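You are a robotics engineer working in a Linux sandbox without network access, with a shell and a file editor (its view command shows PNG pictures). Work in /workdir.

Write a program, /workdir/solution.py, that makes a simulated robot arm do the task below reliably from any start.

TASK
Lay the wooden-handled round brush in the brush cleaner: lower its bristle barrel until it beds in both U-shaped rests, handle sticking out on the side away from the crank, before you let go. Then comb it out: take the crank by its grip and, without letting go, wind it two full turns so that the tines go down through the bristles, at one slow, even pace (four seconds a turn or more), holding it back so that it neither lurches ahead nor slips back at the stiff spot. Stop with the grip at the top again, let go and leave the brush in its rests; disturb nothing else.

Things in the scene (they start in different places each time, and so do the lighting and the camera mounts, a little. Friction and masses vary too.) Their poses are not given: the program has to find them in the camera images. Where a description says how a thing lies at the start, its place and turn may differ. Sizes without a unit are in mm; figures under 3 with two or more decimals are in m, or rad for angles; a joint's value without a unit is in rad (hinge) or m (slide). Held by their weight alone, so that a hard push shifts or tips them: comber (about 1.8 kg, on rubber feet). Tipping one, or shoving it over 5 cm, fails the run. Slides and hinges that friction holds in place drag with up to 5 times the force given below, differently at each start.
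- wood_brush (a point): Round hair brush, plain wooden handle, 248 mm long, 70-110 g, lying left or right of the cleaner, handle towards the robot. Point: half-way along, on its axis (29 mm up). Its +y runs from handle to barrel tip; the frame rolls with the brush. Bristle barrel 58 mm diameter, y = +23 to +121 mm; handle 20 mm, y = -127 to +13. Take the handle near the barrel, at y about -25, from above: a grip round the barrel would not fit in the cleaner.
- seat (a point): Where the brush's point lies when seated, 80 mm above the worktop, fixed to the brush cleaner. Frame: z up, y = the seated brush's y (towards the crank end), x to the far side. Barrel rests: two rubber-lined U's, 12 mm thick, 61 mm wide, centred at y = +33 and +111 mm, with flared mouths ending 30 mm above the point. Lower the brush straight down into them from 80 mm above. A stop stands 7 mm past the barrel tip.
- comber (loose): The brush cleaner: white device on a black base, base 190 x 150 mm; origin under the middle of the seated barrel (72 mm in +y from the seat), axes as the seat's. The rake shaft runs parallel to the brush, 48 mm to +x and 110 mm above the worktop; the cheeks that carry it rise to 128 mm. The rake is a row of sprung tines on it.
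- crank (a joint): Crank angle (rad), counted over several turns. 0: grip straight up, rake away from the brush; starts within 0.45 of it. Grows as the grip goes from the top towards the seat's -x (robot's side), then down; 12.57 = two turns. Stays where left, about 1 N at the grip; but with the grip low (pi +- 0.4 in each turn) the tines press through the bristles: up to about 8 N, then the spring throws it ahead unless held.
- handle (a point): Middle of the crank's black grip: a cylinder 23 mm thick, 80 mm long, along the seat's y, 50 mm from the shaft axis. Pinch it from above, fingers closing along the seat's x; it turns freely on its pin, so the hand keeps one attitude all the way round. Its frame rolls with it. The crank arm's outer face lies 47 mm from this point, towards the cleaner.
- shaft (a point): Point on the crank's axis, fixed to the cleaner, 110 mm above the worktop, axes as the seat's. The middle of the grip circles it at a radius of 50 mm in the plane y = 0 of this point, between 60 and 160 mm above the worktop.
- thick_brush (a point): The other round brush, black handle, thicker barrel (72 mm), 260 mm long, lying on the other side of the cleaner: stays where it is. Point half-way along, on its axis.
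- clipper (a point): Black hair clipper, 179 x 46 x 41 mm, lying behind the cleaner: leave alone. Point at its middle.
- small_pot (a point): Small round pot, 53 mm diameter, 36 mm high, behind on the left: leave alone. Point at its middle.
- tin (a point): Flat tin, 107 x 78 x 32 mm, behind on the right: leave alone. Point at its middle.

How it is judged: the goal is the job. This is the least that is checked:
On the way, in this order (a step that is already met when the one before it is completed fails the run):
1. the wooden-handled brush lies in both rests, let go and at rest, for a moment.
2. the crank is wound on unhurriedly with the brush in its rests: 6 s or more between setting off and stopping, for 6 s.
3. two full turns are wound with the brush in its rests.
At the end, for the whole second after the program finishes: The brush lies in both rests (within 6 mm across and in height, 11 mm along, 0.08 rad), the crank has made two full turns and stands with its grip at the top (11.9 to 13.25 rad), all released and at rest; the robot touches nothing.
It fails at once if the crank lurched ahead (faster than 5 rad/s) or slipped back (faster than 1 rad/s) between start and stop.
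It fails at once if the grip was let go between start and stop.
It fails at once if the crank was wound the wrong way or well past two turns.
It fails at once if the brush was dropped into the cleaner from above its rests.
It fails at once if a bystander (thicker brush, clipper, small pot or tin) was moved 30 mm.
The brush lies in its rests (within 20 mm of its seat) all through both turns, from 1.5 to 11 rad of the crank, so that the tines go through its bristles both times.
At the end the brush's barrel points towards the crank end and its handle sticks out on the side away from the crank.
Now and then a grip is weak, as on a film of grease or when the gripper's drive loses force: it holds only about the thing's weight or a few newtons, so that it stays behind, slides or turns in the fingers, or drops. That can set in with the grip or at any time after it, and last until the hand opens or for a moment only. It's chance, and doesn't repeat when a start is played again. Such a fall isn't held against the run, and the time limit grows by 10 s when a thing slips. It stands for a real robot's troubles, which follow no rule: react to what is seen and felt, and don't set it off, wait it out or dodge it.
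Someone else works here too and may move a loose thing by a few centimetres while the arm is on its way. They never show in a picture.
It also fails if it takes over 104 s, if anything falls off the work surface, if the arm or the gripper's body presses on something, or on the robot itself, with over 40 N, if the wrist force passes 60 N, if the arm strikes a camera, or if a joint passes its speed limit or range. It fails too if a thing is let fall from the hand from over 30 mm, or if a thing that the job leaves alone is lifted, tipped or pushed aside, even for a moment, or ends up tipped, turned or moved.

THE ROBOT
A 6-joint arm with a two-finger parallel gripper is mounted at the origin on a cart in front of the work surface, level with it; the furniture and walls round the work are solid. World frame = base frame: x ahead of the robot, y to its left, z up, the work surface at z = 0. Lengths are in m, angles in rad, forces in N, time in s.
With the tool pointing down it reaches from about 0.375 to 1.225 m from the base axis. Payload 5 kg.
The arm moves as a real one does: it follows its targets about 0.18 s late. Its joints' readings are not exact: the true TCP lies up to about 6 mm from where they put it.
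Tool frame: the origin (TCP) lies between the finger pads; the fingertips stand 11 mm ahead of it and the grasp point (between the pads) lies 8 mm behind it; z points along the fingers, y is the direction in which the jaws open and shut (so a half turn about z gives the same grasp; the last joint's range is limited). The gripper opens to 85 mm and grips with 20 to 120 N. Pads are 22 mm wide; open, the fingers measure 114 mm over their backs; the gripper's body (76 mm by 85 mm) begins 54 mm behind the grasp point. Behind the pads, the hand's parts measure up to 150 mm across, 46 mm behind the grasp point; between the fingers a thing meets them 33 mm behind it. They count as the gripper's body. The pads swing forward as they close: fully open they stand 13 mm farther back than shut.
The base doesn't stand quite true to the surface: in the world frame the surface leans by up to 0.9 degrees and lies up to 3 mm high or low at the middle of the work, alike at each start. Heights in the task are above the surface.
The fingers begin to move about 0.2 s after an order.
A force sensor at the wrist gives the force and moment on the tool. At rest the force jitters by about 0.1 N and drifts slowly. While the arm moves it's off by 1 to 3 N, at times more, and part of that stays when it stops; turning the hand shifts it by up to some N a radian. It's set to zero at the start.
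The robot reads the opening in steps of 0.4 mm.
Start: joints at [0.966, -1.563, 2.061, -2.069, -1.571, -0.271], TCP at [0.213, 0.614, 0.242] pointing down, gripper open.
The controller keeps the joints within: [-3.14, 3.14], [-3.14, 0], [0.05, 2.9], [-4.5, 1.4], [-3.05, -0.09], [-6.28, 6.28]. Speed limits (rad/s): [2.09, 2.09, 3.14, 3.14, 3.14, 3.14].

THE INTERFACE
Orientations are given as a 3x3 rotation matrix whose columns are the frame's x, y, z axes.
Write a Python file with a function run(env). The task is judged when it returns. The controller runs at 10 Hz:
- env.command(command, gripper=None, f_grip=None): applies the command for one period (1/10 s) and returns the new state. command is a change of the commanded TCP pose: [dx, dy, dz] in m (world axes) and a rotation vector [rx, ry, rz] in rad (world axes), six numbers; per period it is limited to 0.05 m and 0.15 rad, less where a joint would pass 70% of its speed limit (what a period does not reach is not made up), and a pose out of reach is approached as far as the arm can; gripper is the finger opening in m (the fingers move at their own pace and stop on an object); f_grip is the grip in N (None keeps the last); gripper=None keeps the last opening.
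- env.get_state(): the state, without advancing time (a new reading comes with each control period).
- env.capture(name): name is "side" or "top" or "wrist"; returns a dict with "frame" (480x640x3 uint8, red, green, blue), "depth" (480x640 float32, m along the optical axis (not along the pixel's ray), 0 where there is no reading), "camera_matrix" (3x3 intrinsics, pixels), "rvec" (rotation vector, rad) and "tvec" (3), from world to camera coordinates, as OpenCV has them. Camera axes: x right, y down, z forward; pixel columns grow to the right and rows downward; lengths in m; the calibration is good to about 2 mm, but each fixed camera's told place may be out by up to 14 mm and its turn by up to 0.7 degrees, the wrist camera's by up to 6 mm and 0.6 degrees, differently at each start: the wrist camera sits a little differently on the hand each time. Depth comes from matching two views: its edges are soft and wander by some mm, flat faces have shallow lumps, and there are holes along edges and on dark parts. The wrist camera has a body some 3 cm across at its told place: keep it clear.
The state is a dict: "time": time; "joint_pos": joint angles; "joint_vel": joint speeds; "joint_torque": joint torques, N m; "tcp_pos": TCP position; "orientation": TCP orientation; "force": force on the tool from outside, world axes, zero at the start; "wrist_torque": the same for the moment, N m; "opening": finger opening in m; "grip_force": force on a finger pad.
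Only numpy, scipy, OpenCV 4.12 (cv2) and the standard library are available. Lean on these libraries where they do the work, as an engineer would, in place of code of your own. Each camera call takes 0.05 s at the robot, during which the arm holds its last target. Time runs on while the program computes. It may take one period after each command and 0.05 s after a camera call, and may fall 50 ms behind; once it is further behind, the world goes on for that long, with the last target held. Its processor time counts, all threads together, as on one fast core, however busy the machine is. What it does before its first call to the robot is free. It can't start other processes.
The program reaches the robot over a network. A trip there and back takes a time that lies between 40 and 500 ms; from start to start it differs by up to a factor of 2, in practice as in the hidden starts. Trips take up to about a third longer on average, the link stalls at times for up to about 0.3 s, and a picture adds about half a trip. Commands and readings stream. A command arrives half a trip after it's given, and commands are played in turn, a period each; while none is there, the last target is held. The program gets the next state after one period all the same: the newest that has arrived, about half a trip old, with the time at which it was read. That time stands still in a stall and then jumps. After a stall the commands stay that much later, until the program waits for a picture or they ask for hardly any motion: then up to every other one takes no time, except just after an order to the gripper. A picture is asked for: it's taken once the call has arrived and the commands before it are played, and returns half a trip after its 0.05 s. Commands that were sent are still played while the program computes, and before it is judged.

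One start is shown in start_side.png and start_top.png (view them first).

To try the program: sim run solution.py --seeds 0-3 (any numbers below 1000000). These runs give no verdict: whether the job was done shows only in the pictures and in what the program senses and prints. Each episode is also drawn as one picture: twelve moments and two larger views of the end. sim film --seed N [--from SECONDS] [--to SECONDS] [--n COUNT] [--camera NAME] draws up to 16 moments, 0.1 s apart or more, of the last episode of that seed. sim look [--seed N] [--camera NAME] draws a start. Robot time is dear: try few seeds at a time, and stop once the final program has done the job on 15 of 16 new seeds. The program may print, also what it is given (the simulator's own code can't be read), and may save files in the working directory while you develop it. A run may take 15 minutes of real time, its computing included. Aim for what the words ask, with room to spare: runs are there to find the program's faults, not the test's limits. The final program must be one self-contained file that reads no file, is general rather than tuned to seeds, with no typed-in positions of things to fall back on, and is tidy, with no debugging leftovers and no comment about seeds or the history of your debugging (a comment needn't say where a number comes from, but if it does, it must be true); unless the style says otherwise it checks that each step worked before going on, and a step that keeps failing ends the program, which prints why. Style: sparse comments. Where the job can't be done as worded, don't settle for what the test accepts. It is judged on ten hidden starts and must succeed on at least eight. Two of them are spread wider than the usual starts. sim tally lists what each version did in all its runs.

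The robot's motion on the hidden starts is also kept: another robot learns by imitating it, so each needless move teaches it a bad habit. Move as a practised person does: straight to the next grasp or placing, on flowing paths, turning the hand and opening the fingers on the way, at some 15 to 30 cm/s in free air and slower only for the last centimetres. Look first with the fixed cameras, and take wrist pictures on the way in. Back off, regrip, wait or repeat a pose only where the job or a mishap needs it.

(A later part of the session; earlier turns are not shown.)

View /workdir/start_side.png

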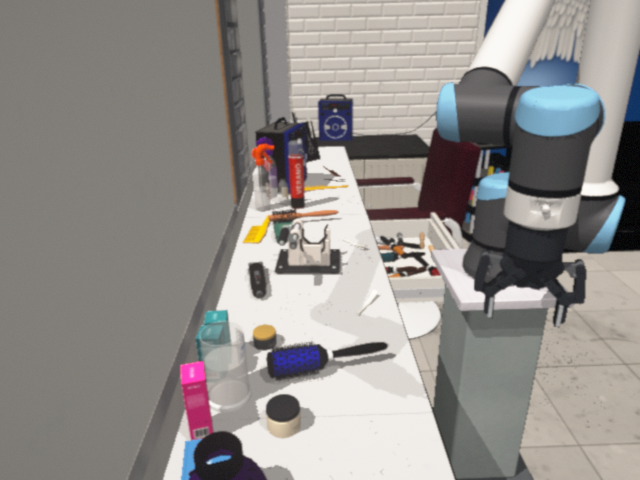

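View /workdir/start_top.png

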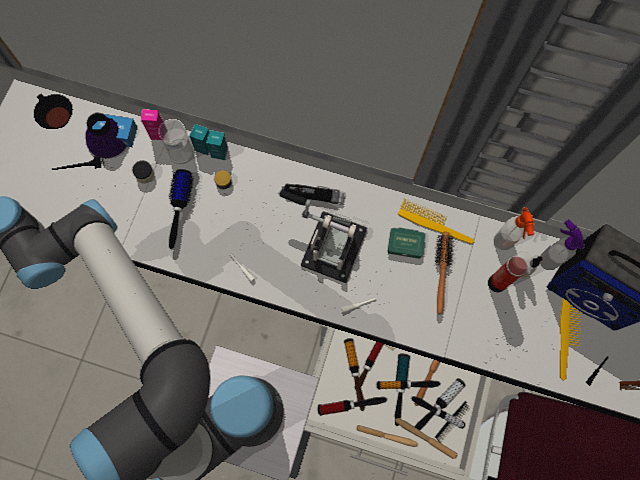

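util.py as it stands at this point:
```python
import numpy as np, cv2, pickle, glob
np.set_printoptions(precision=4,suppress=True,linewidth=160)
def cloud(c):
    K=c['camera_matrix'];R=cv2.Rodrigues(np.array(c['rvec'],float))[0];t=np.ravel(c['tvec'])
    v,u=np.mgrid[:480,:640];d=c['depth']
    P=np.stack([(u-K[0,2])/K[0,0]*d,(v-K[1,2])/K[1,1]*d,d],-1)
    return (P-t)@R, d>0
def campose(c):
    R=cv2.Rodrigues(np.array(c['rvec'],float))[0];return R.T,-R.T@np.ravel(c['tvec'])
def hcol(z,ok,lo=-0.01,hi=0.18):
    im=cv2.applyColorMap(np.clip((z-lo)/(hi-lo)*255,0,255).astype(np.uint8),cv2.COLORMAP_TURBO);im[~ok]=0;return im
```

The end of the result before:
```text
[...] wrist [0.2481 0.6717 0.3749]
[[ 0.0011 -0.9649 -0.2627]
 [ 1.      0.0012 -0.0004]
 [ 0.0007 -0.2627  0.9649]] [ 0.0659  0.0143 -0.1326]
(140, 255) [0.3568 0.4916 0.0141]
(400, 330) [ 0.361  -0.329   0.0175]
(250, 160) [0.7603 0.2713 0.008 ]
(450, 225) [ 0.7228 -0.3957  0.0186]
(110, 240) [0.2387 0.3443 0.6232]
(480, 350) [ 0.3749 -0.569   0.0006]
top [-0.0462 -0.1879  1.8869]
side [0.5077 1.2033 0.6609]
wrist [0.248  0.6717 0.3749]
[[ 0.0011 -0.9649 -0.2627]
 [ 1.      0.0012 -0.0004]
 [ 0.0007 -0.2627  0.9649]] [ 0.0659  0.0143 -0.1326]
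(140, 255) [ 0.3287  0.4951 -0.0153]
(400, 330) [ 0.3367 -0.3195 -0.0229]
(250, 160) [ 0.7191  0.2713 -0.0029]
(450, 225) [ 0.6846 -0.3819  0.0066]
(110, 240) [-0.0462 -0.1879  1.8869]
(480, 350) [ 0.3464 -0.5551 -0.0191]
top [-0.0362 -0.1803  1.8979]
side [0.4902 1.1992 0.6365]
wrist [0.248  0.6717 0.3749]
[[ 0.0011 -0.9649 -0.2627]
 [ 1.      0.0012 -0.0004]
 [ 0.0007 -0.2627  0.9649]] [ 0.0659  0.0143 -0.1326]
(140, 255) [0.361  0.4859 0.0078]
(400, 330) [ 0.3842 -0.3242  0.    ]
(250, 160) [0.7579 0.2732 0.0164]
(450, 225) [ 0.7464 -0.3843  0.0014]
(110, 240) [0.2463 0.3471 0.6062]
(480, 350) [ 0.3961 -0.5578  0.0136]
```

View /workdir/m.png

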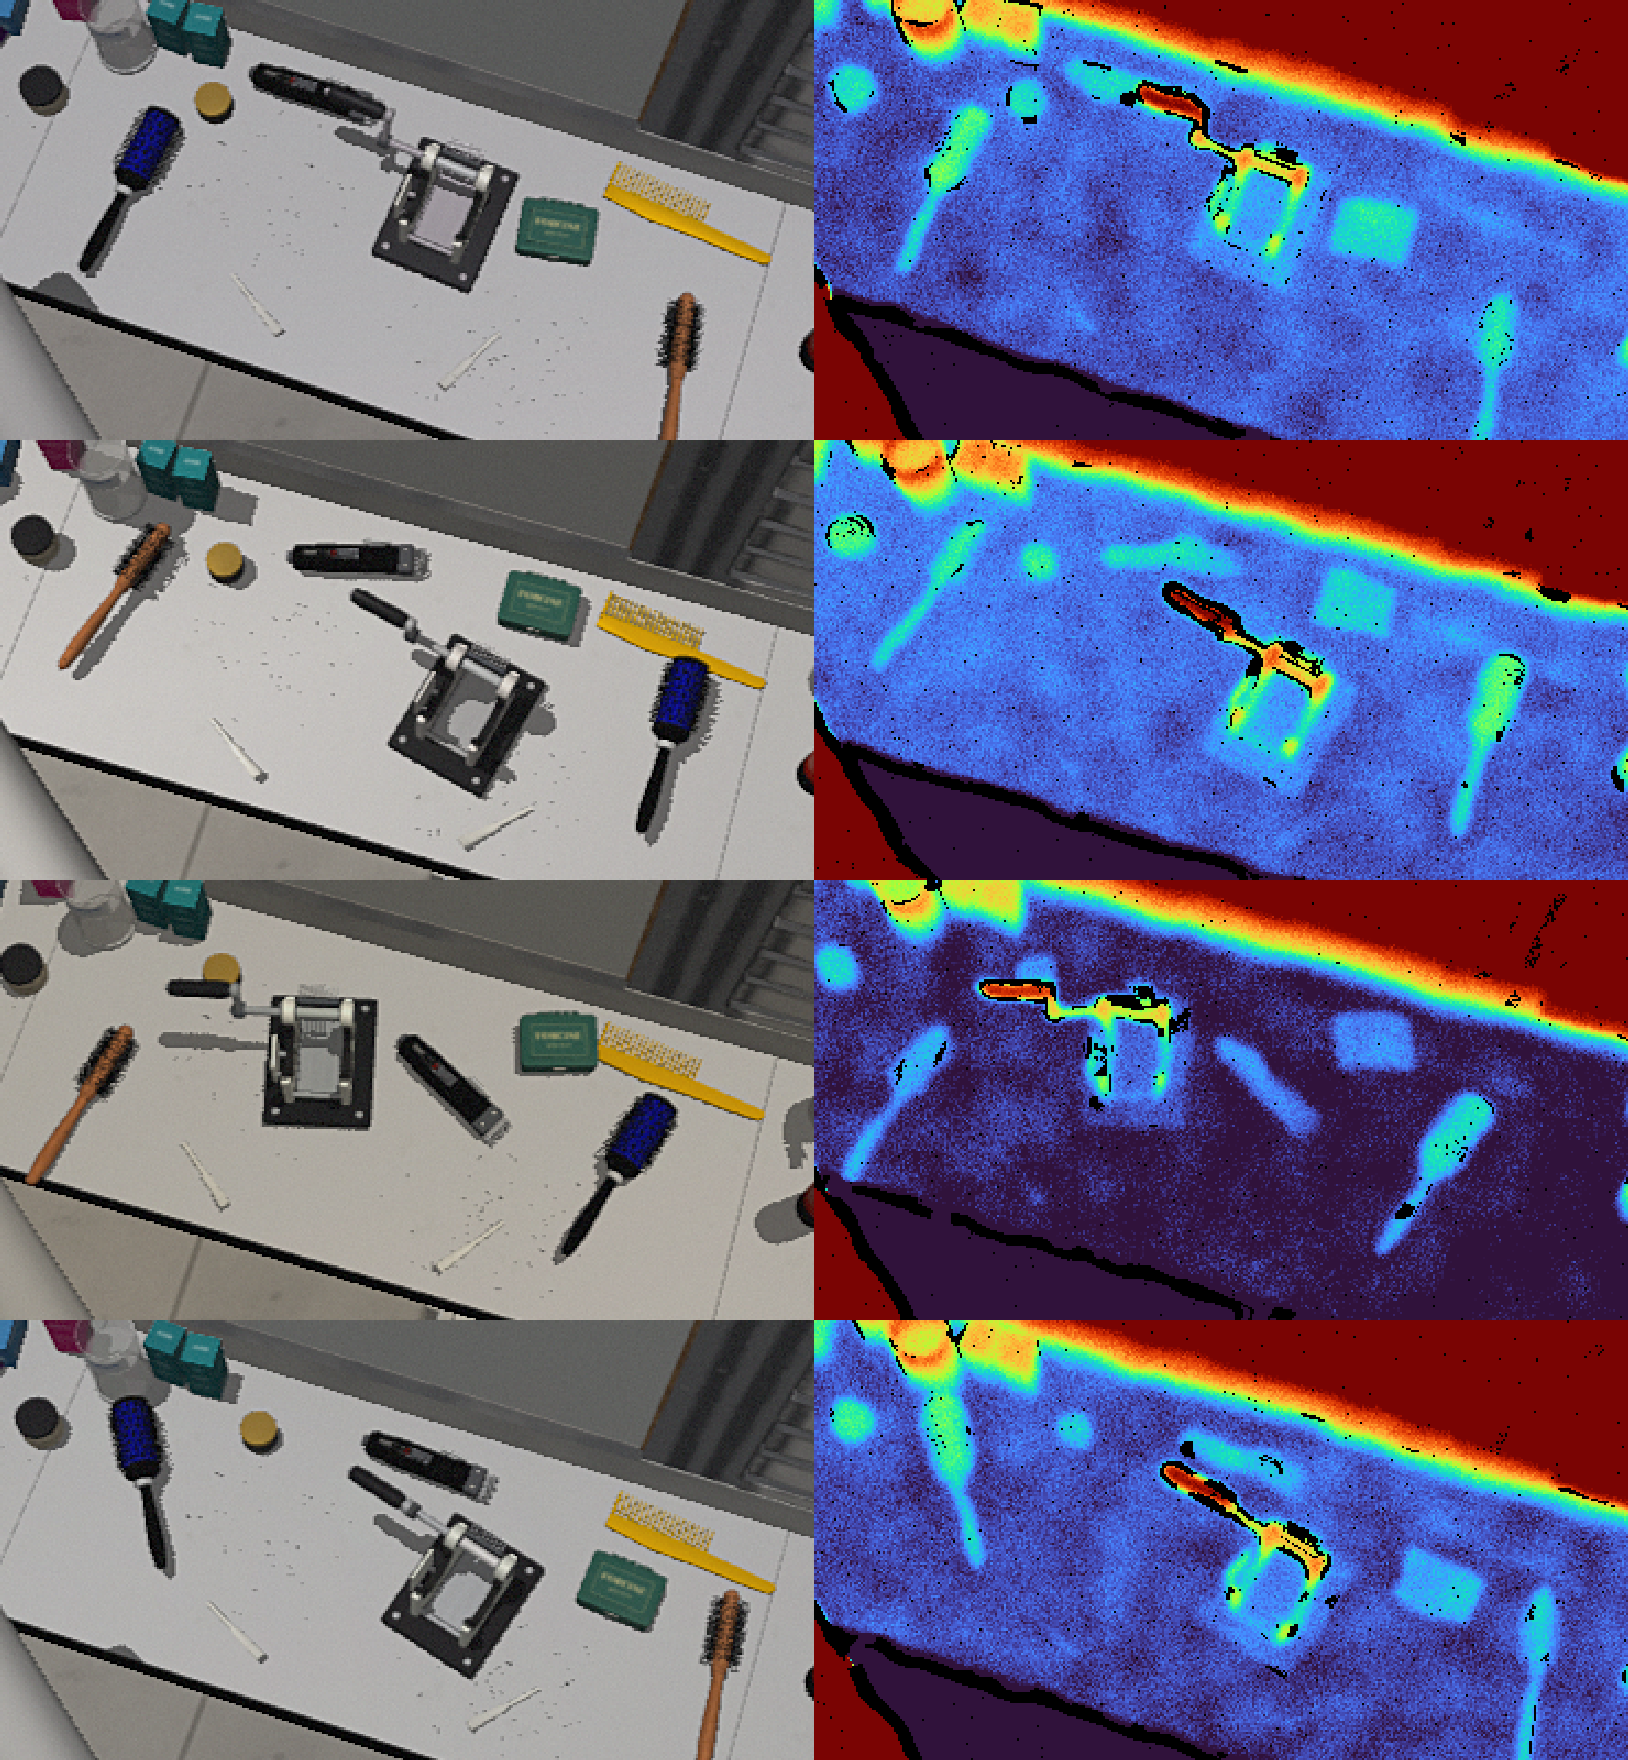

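```bash
cd /workdir; cat > explore.py <<'E'
import numpy as np, pickle, time, cv2
from scipy.spatial.transform import Rotation as Rot
def cloud(c):
    K=c['camera_matrix'];R=cv2.Rodrigues(np.array(c['rvec'],float))[0];t=np.ravel(c['tvec'])
    v,u=np.mgrid[:480,:640];d=c['depth']
    P=np.stack([(u-K[0,2])/K[0,0]*d,(v-K[1,2])/K[1,1]*d,d],-1)
    return (P-t)@R, d>0
def down(a): return np.array([[np.cos(a),np.sin(a),0],[np.sin(a),-np.cos(a),0],[0,0,-1.]])
def run(env):
    log={'caps':[],'tr':[]}
    s=env.get_state(); cur=[s['tcp_pos'].copy(),s['orientation'].copy()]
    def cap(n,tag):
        c=env.capture(n);log['caps'].append((tag,c,env.get_state(),cur[0].copy()));return c
    def move(p,a,g=None,wait=4):
        p=np.array(p);d=p-cur[0];r=Rot.from_matrix(down(a)@cur[1].T).as_rotvec()
        n=int(max(np.linalg.norm(d)/0.02,np.linalg.norm(r)/0.08,5));u=np.linspace(0,1,n+1);w=u*u*(3-2*u)
        for k in list(np.diff(w))+[0]*wait:
            s=env.command(np.r_[d*k,r*k],g);cur[0]=cur[0]+d*k;log['tr'].append((cur[0].copy(),s))
        cur[1]=down(a)
    c=cap('top','top');cap('side','side');cap('wrist','w0')
    P,ok=cloud(c);x,y,z=P[...,0],P[...,1],P[...,2]
    m=ok&(x>.4)&(x<.75)&(abs(y)<.28)&(z>.09)&(z<.2);q=P[m];cc=np.median(q,0);print(cc)
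    hsv=cv2.cvtColor(c['frame'],cv2.COLOR_RGB2HSV)
    m=ok&(x>.3)&(x<.75)&(abs(y)<.55)&(z>-.02)&(z<.08)&(hsv[...,0]>5)&(hsv[...,0]<16)&(hsv[...,1]>110)&(hsv[...,2]>70);b=np.median(P[m],0);print(b)
    move([cc[0]-.05,cc[1]-.1,.26],np.pi/2);cap('wrist','c1')
    move([cc[0]-.05,cc[1]-.12,.17],np.pi/2);cap('wrist','c2')
    move([cc[0]-.02,cc[1]-.04,.23],np.pi/2,wait=0);cap('wrist','c3m')
    move([cc[0]-.02,cc[1]-.04,.23],np.pi/2);cap('wrist','c3')
    move([cc[0],cc[1]+.1,.23],np.pi/2,.05);cap('wrist','c4')
    move([cc[0]-.14,cc[1],.23],0,.02);cap('wrist','c5')
    move([b[0]-.03,b[1],.18],0,.085);cap('wrist','b1')
    move([b[0]-.03,b[1],.10],0,.06);cap('wrist','b2')
    pickle.dump(log,open('/workdir/data/ex_%d.pkl'%time.time_ns(),'wb'))
E
sim run explore.py --seeds 0-1; python3 -c "
from util import *
for k,f in enumerate(sorted(glob.glob('data/ex_*'))):
    L=pickle.load(open(f,'rb'));ims=[];ds=[]
    for tag,c,s,p in L['caps'][2:]:
        P,ok=cloud(c);ims.append(c['frame'][...,::-1]);ds.append(hcol(P[...,2],ok));print(tag,p,s['tcp_pos'],s['time'],s['opening'],s['force'])
    cv2.imwrite('m%d.png'%k,np.vstack([np.hstack(ims[i:i+3]) for i in (0,3,6)]))
    cv2.imwrite('d%d.png'%k,np.vstack([np.hstack(ds[i:i+3]) for i in (0,3,6)]))
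"
```

View /workdir/m0.png

View /workdir/d0.png

```text
seed 0: ran (17.13 s)
  peaks (forces smoothed over 0.04 s; joint_speed as a share of its limit): {'wrist_N': 1.54, 'joint_speed': 0.33}
  printed:
    [ 0.60051484 -0.05601744  0.11931509]
    [ 0.52930681 -0.44816799  0.03640673]
seed 1: ran (16.15 s)
  peaks (forces smoothed over 0.04 s; joint_speed as a share of its limit): {'wrist_N': 1.54, 'joint_speed': 0.35}
  printed:
    [0.60125902 0.1806488  0.10518527]
    [0.41514148 0.43545905 0.03010614]
seed 0 drawn, picture: /workdir/pics/film_6_0.png
seed 1 drawn, picture: /workdir/pics/film_6_1.png
2 run
w0 [0.213  0.6141 0.2423] [0.213  0.6141 0.2423] 0.7167 0.08558 [-0.038  -0.0239  0.0515]
c1 [0.5513 0.0806 0.26  ] [0.5512 0.0807 0.26  ] 4.4833 0.08558 [ 0.4742  0.9562 -0.1203]
c2 [0.5513 0.0606 0.17  ] [0.5513 0.0607 0.1701] 5.6917 0.08558 [0.5507 0.7413 0.0522]
c3m [0.5813 0.1406 0.23  ] [0.5792 0.1334 0.2249] 6.475 0.08558 [ 1.6935  1.3797 -0.1033]
c3 [0.5813 0.1406 0.23  ] [0.5813 0.1406 0.23  ] 7.625 0.08558 [ 0.9884  0.9519 -0.1217]
c4 [0.6013 0.2806 0.23  ] [0.6012 0.2805 0.23  ] 9.025 0.050181 [ 0.6928  0.6689 -0.1283]
c5 [0.4613 0.1806 0.23  ] [0.4613 0.1807 0.23  ] 11.6167 0.019839000000000002 [-3.2126  0.0529 -0.0213]
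b1 [0.3851 0.4355 0.18  ] [0.3852 0.4354 0.18  ] 13.6 0.085191 [-3.1564 -0.0553  0.2254]
b2 [0.3851 0.4355 0.1   ] [0.3851 0.4355 0.1001] 14.775 0.059906 [-3.1116  0.1385 -0.0055]
w0 [0.213  0.6141 0.2423] [0.213  0.6141 0.2423] 0.5667 0.08558 [-0.0568 -0.1979 -0.034 ]
c1 [ 0.5505 -0.156   0.26  ] [ 0.5505 -0.156   0.26  ] 5.425 0.08558 [-1.6795  0.1289  0.0153]
c2 [ 0.5505 -0.176   0.17  ] [ 0.5505 -0.176   0.1702] 6.5167 0.08558 [-1.6842  0.0706  0.112 ]
c3m [ 0.5805 -0.096   0.23  ] [ 0.5775 -0.1058  0.223 ] 7.2333 0.08558 [-1.1625  2.3607  0.4894]
c3 [ 0.5805 -0.096   0.23  ] [ 0.5805 -0.096   0.23  ] 8.3333 0.08558 [-1.1673  0.0725 -0.2355]
c4 [0.6005 0.044  0.23  ] [0.6005 0.0438 0.23  ] 9.6583 0.050181 [-1.5381 -0.3303  0.0318]
c5 [ 0.4605 -0.056   0.23  ] [ 0.4605 -0.056   0.23  ] 12.175 0.019839000000000002 [ 3.7428 -3.6618 -0.1689]
b1 [ 0.4993 -0.4482  0.18  ] [ 0.4993 -0.4481  0.18  ] 14.675 0.085191 [ 3.5033 -3.5645 -0.1725]
b2 [ 0.4993 -0.4482  0.1   ] [ 0.4993 -0.4482  0.1001] 15.7917 0.059906 [ 4.0038 -3.3342 -0.0788]
```

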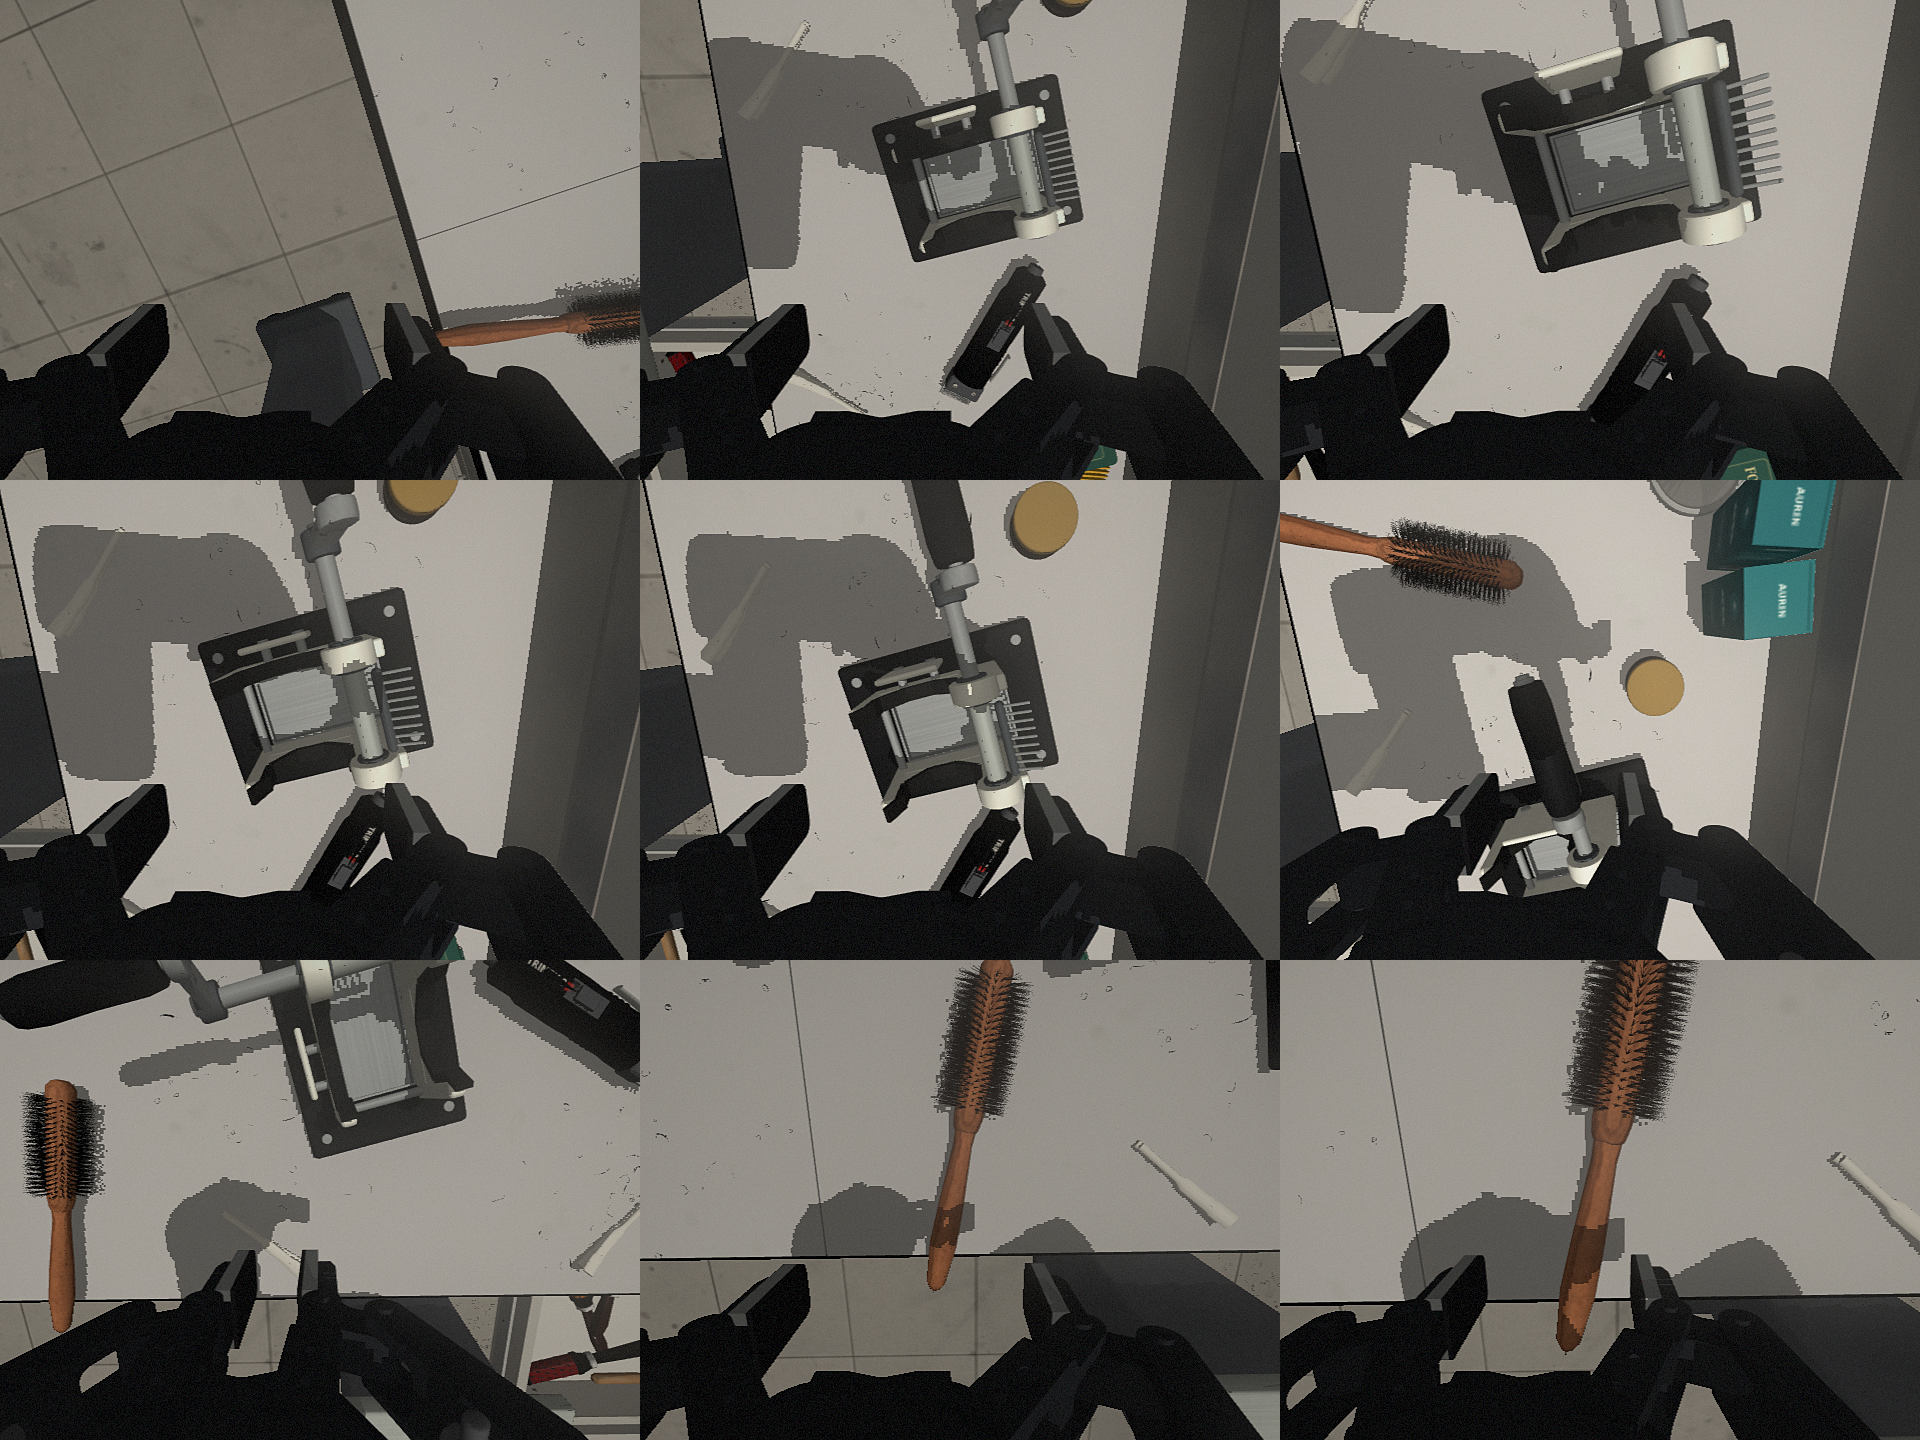

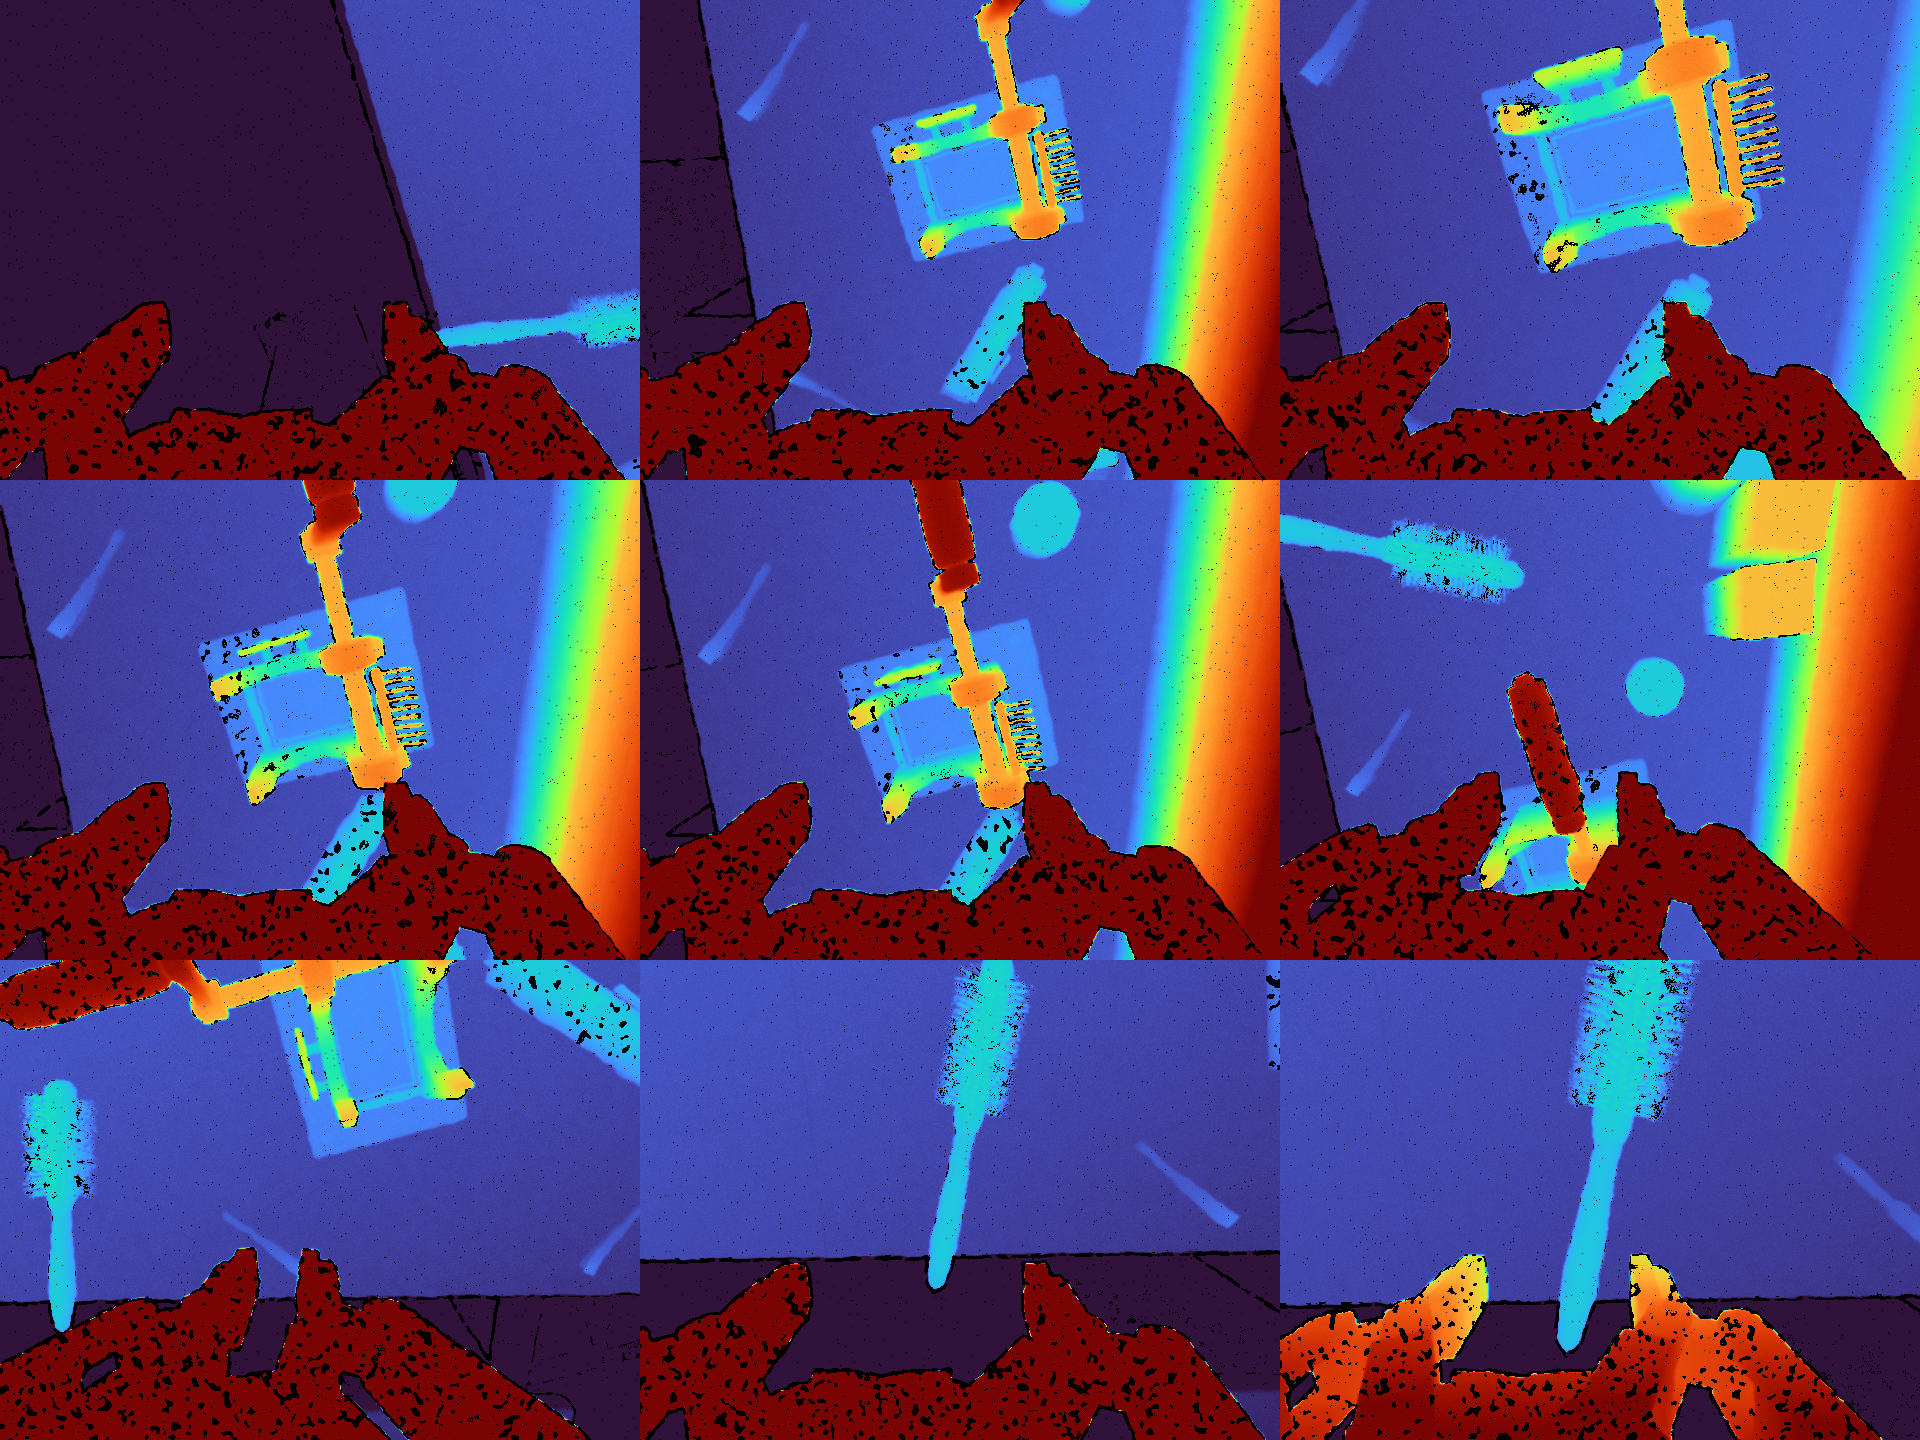

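```bash
cd /workdir; cat > a1.py <<'E'
from util import *
from scipy.optimize import least_squares
def plane(P,ok):
    q=P[ok&(abs(P[...,2])<.025)&(P[...,0]<.75)][::7];w=np.ones(len(q),bool)
    for t in (.01,.005,.003,.002,.002):
        A=np.c_[q[:,:2],np.ones(len(q))];c=np.linalg.lstsq(A[w],q[w,2],rcond=None)[0];r=q[:,2]-A@c;w=abs(r)<t
    return c,r[w].std()
ims=[]
for k,f in enumerate(sorted(glob.glob('data/ex_*'))):
    L=pickle.load(open(f,'rb'));row=[]
    for tag,c,s,p in L['caps'][2:]:
        P,ok=cloud(c);pl,sd=plane(P,ok);print(tag,pl,pl@[.55,0,1],pl@[p[0],p[1],1],sd)
        if tag not in('c1','c2','c3'):continue
        h=P[...,2]-P[...,0]*pl[0]-P[...,1]*pl[1]-pl[2]
        q=np.c_[P[ok][:,:2],h[ok]];col=c['frame'][ok][:,::-1]
        m=(q[:,2]>.105)&(q[:,2]<.135)&(q[:,0]<.72)&(c['depth'][ok]>.17)&(q[:,1]<p[1]+.22)
        b=q[(q[:,2]>.008)&(q[:,2]<.02)&(col.max(1)<70)&(np.linalg.norm(q[:,:2]-np.median(q[m,:2],0)+[.04,0],axis=1)<.13)]
        g=np.zeros((1500,1500),np.uint8);g[((b[:,1]+.7)*1000).astype(int),(b[:,0]*1000).astype(int)]=1
        g=cv2.morphologyEx(cv2.morphologyEx(g,cv2.MORPH_CLOSE,np.ones((3,3))),cv2.MORPH_OPEN,np.ones((5,5)))
        n,lb,st,_=cv2.connectedComponentsWithStats(cv2.dilate(g,np.ones((15,15))));i=1+st[1:,4].argmax()
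        r=cv2.minAreaRect(np.argwhere((lb==i)&(g>0))[:,::-1].astype(np.float32));print(r)
        a=np.radians((r[2]+45)%90-45);o=np.array([r[0][0]/1000,r[0][1]/1000-.7])
        R=np.array([[np.cos(a),-np.sin(a)],[np.sin(a),np.cos(a)]]);l=(q[:,:2]-o)@R
        S=2500;im=np.zeros((950,600,3),np.uint8);u=(l[:,0]*S+300).astype(int);v=(700-l[:,1]*S).astype(int)
        m=(u>0)&(u<598)&(v>0)&(v<948)&(q[:,2]<.19);o=np.argsort(q[m,2]);hc=hcol(q[m,2][o][None],np.ones((1,m.sum()),bool))[0]
        for du in(0,1):
            for dv in (0,1): im[v[m][o]+dv,u[m][o]+du]=hc
        im[::50,::4]=255;im[::4,::50]=255;row.append(im)
    ims.append(np.hstack(row))
cv2.imwrite('m.png',np.vstack(ims))
fs=sorted(glob.glob('data/cap*'))
cv2.imwrite('d.png',np.vstack([cv2.resize(np.clip(pickle.load(open(f,'rb'))['wrist']['frame'][270:420,60:480,::-1]*2.,0,255).astype(np.uint8),None,fx=3,fy=3) for f in fs]))
E
python3 a1.py
```

View /workdir/m.png

View /workdir/d.png

```text
w0 [ 0.013   0.008  -0.0057] 0.0015206554280266195 0.002062432413720639 0.0007669842529043929
c1 [ 0.0178 -0.0004 -0.0048] 0.0049867991985896075 0.0049758797869515195 0.0007738000117143566
((554.1590576171875, 810.1275634765625), (129.91433715820312, 145.97296142578125), 15.52410888671875)
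c2 [ 0.0179 -0.0005 -0.0055] 0.004331836327342336 0.004321171972087343 0.0007024047433122559
((516.8831787109375, 830.8091430664062), (198.5772705078125, 102.90470123291016), 63.16908264160156)
c3m [ 0.0177  0.0001 -0.0051] 0.0046229208614768 0.005186376767917102 0.0007416950812388109
c3 [ 0.018   0.0004 -0.0051] 0.004819883301783689 0.0054334525591549655 0.000761586003697144
((647.4357299804688, 840.3399658203125), (54.90378952026367, 135.49147033691406), 14.995079040527344)
c4 [ 0.0178  0.0022 -0.0051] 0.004702902706837504 0.006236244638088367 0.0007562035722430112
c5 [ 0.0182  0.0069 -0.0059] 0.004118532713659086 0.003742438431398532 0.0007516824354339278
b1 [ 0.0167  0.0105 -0.0078] 0.0013628088614225497 0.0031953040424146355 0.0007304457348705548
b2 [ 0.0167  0.0106 -0.0085] 0.0007431598835418093 0.0026007163280072527 0.0006683472972167702
w0 [ 0.008   0.0107 -0.0069] -0.0025055637339046703 0.0014050353179742153 0.0007639694873566674
c1 [ 0.011  -0.0029 -0.0028] 0.003223419252122502 0.0036764427904016823 0.0007757241711882532
((617.8242797851562, 591.301513671875), (151.32522583007812, 47.99517822265625), 78.13227081298828)
c2 [ 0.0108 -0.0031 -0.0031] 0.002831521936057255 0.0033804461368681215 0.0007134375001076658
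((546.4566650390625, 606.25048828125), (145.8577880859375, 190.0736846923828), 75.37911987304688)
c3m [ 0.0111 -0.0023 -0.0027] 0.003397703628064824 0.00395555252030164 0.0007435238400330477
c3 [ 0.0114 -0.0021 -0.0026] 0.0036513178349888886 0.004198902263840903 0.0007516179396652335
((613.45751953125, 591.8980102539062), (150.70767211914062, 53.59882736206055), 75.52970886230469)
c4 [ 0.0119 -0.0005 -0.0022] 0.004318518702161255 0.0048990891857126385 0.000761995416005949
c5 [ 0.0182  0.0089 -0.0053] 0.004770376504087652 0.0026374291286704547 0.0007506938792064119
b1 [ 0.0162  0.0057 -0.0031] 0.005745675927901814 0.002353120693901905 0.0007168546267869541
b2 [ 0.016   0.0058 -0.0033] 0.005520376244960442 0.0021095020965833378 0.0006616499854519977
```

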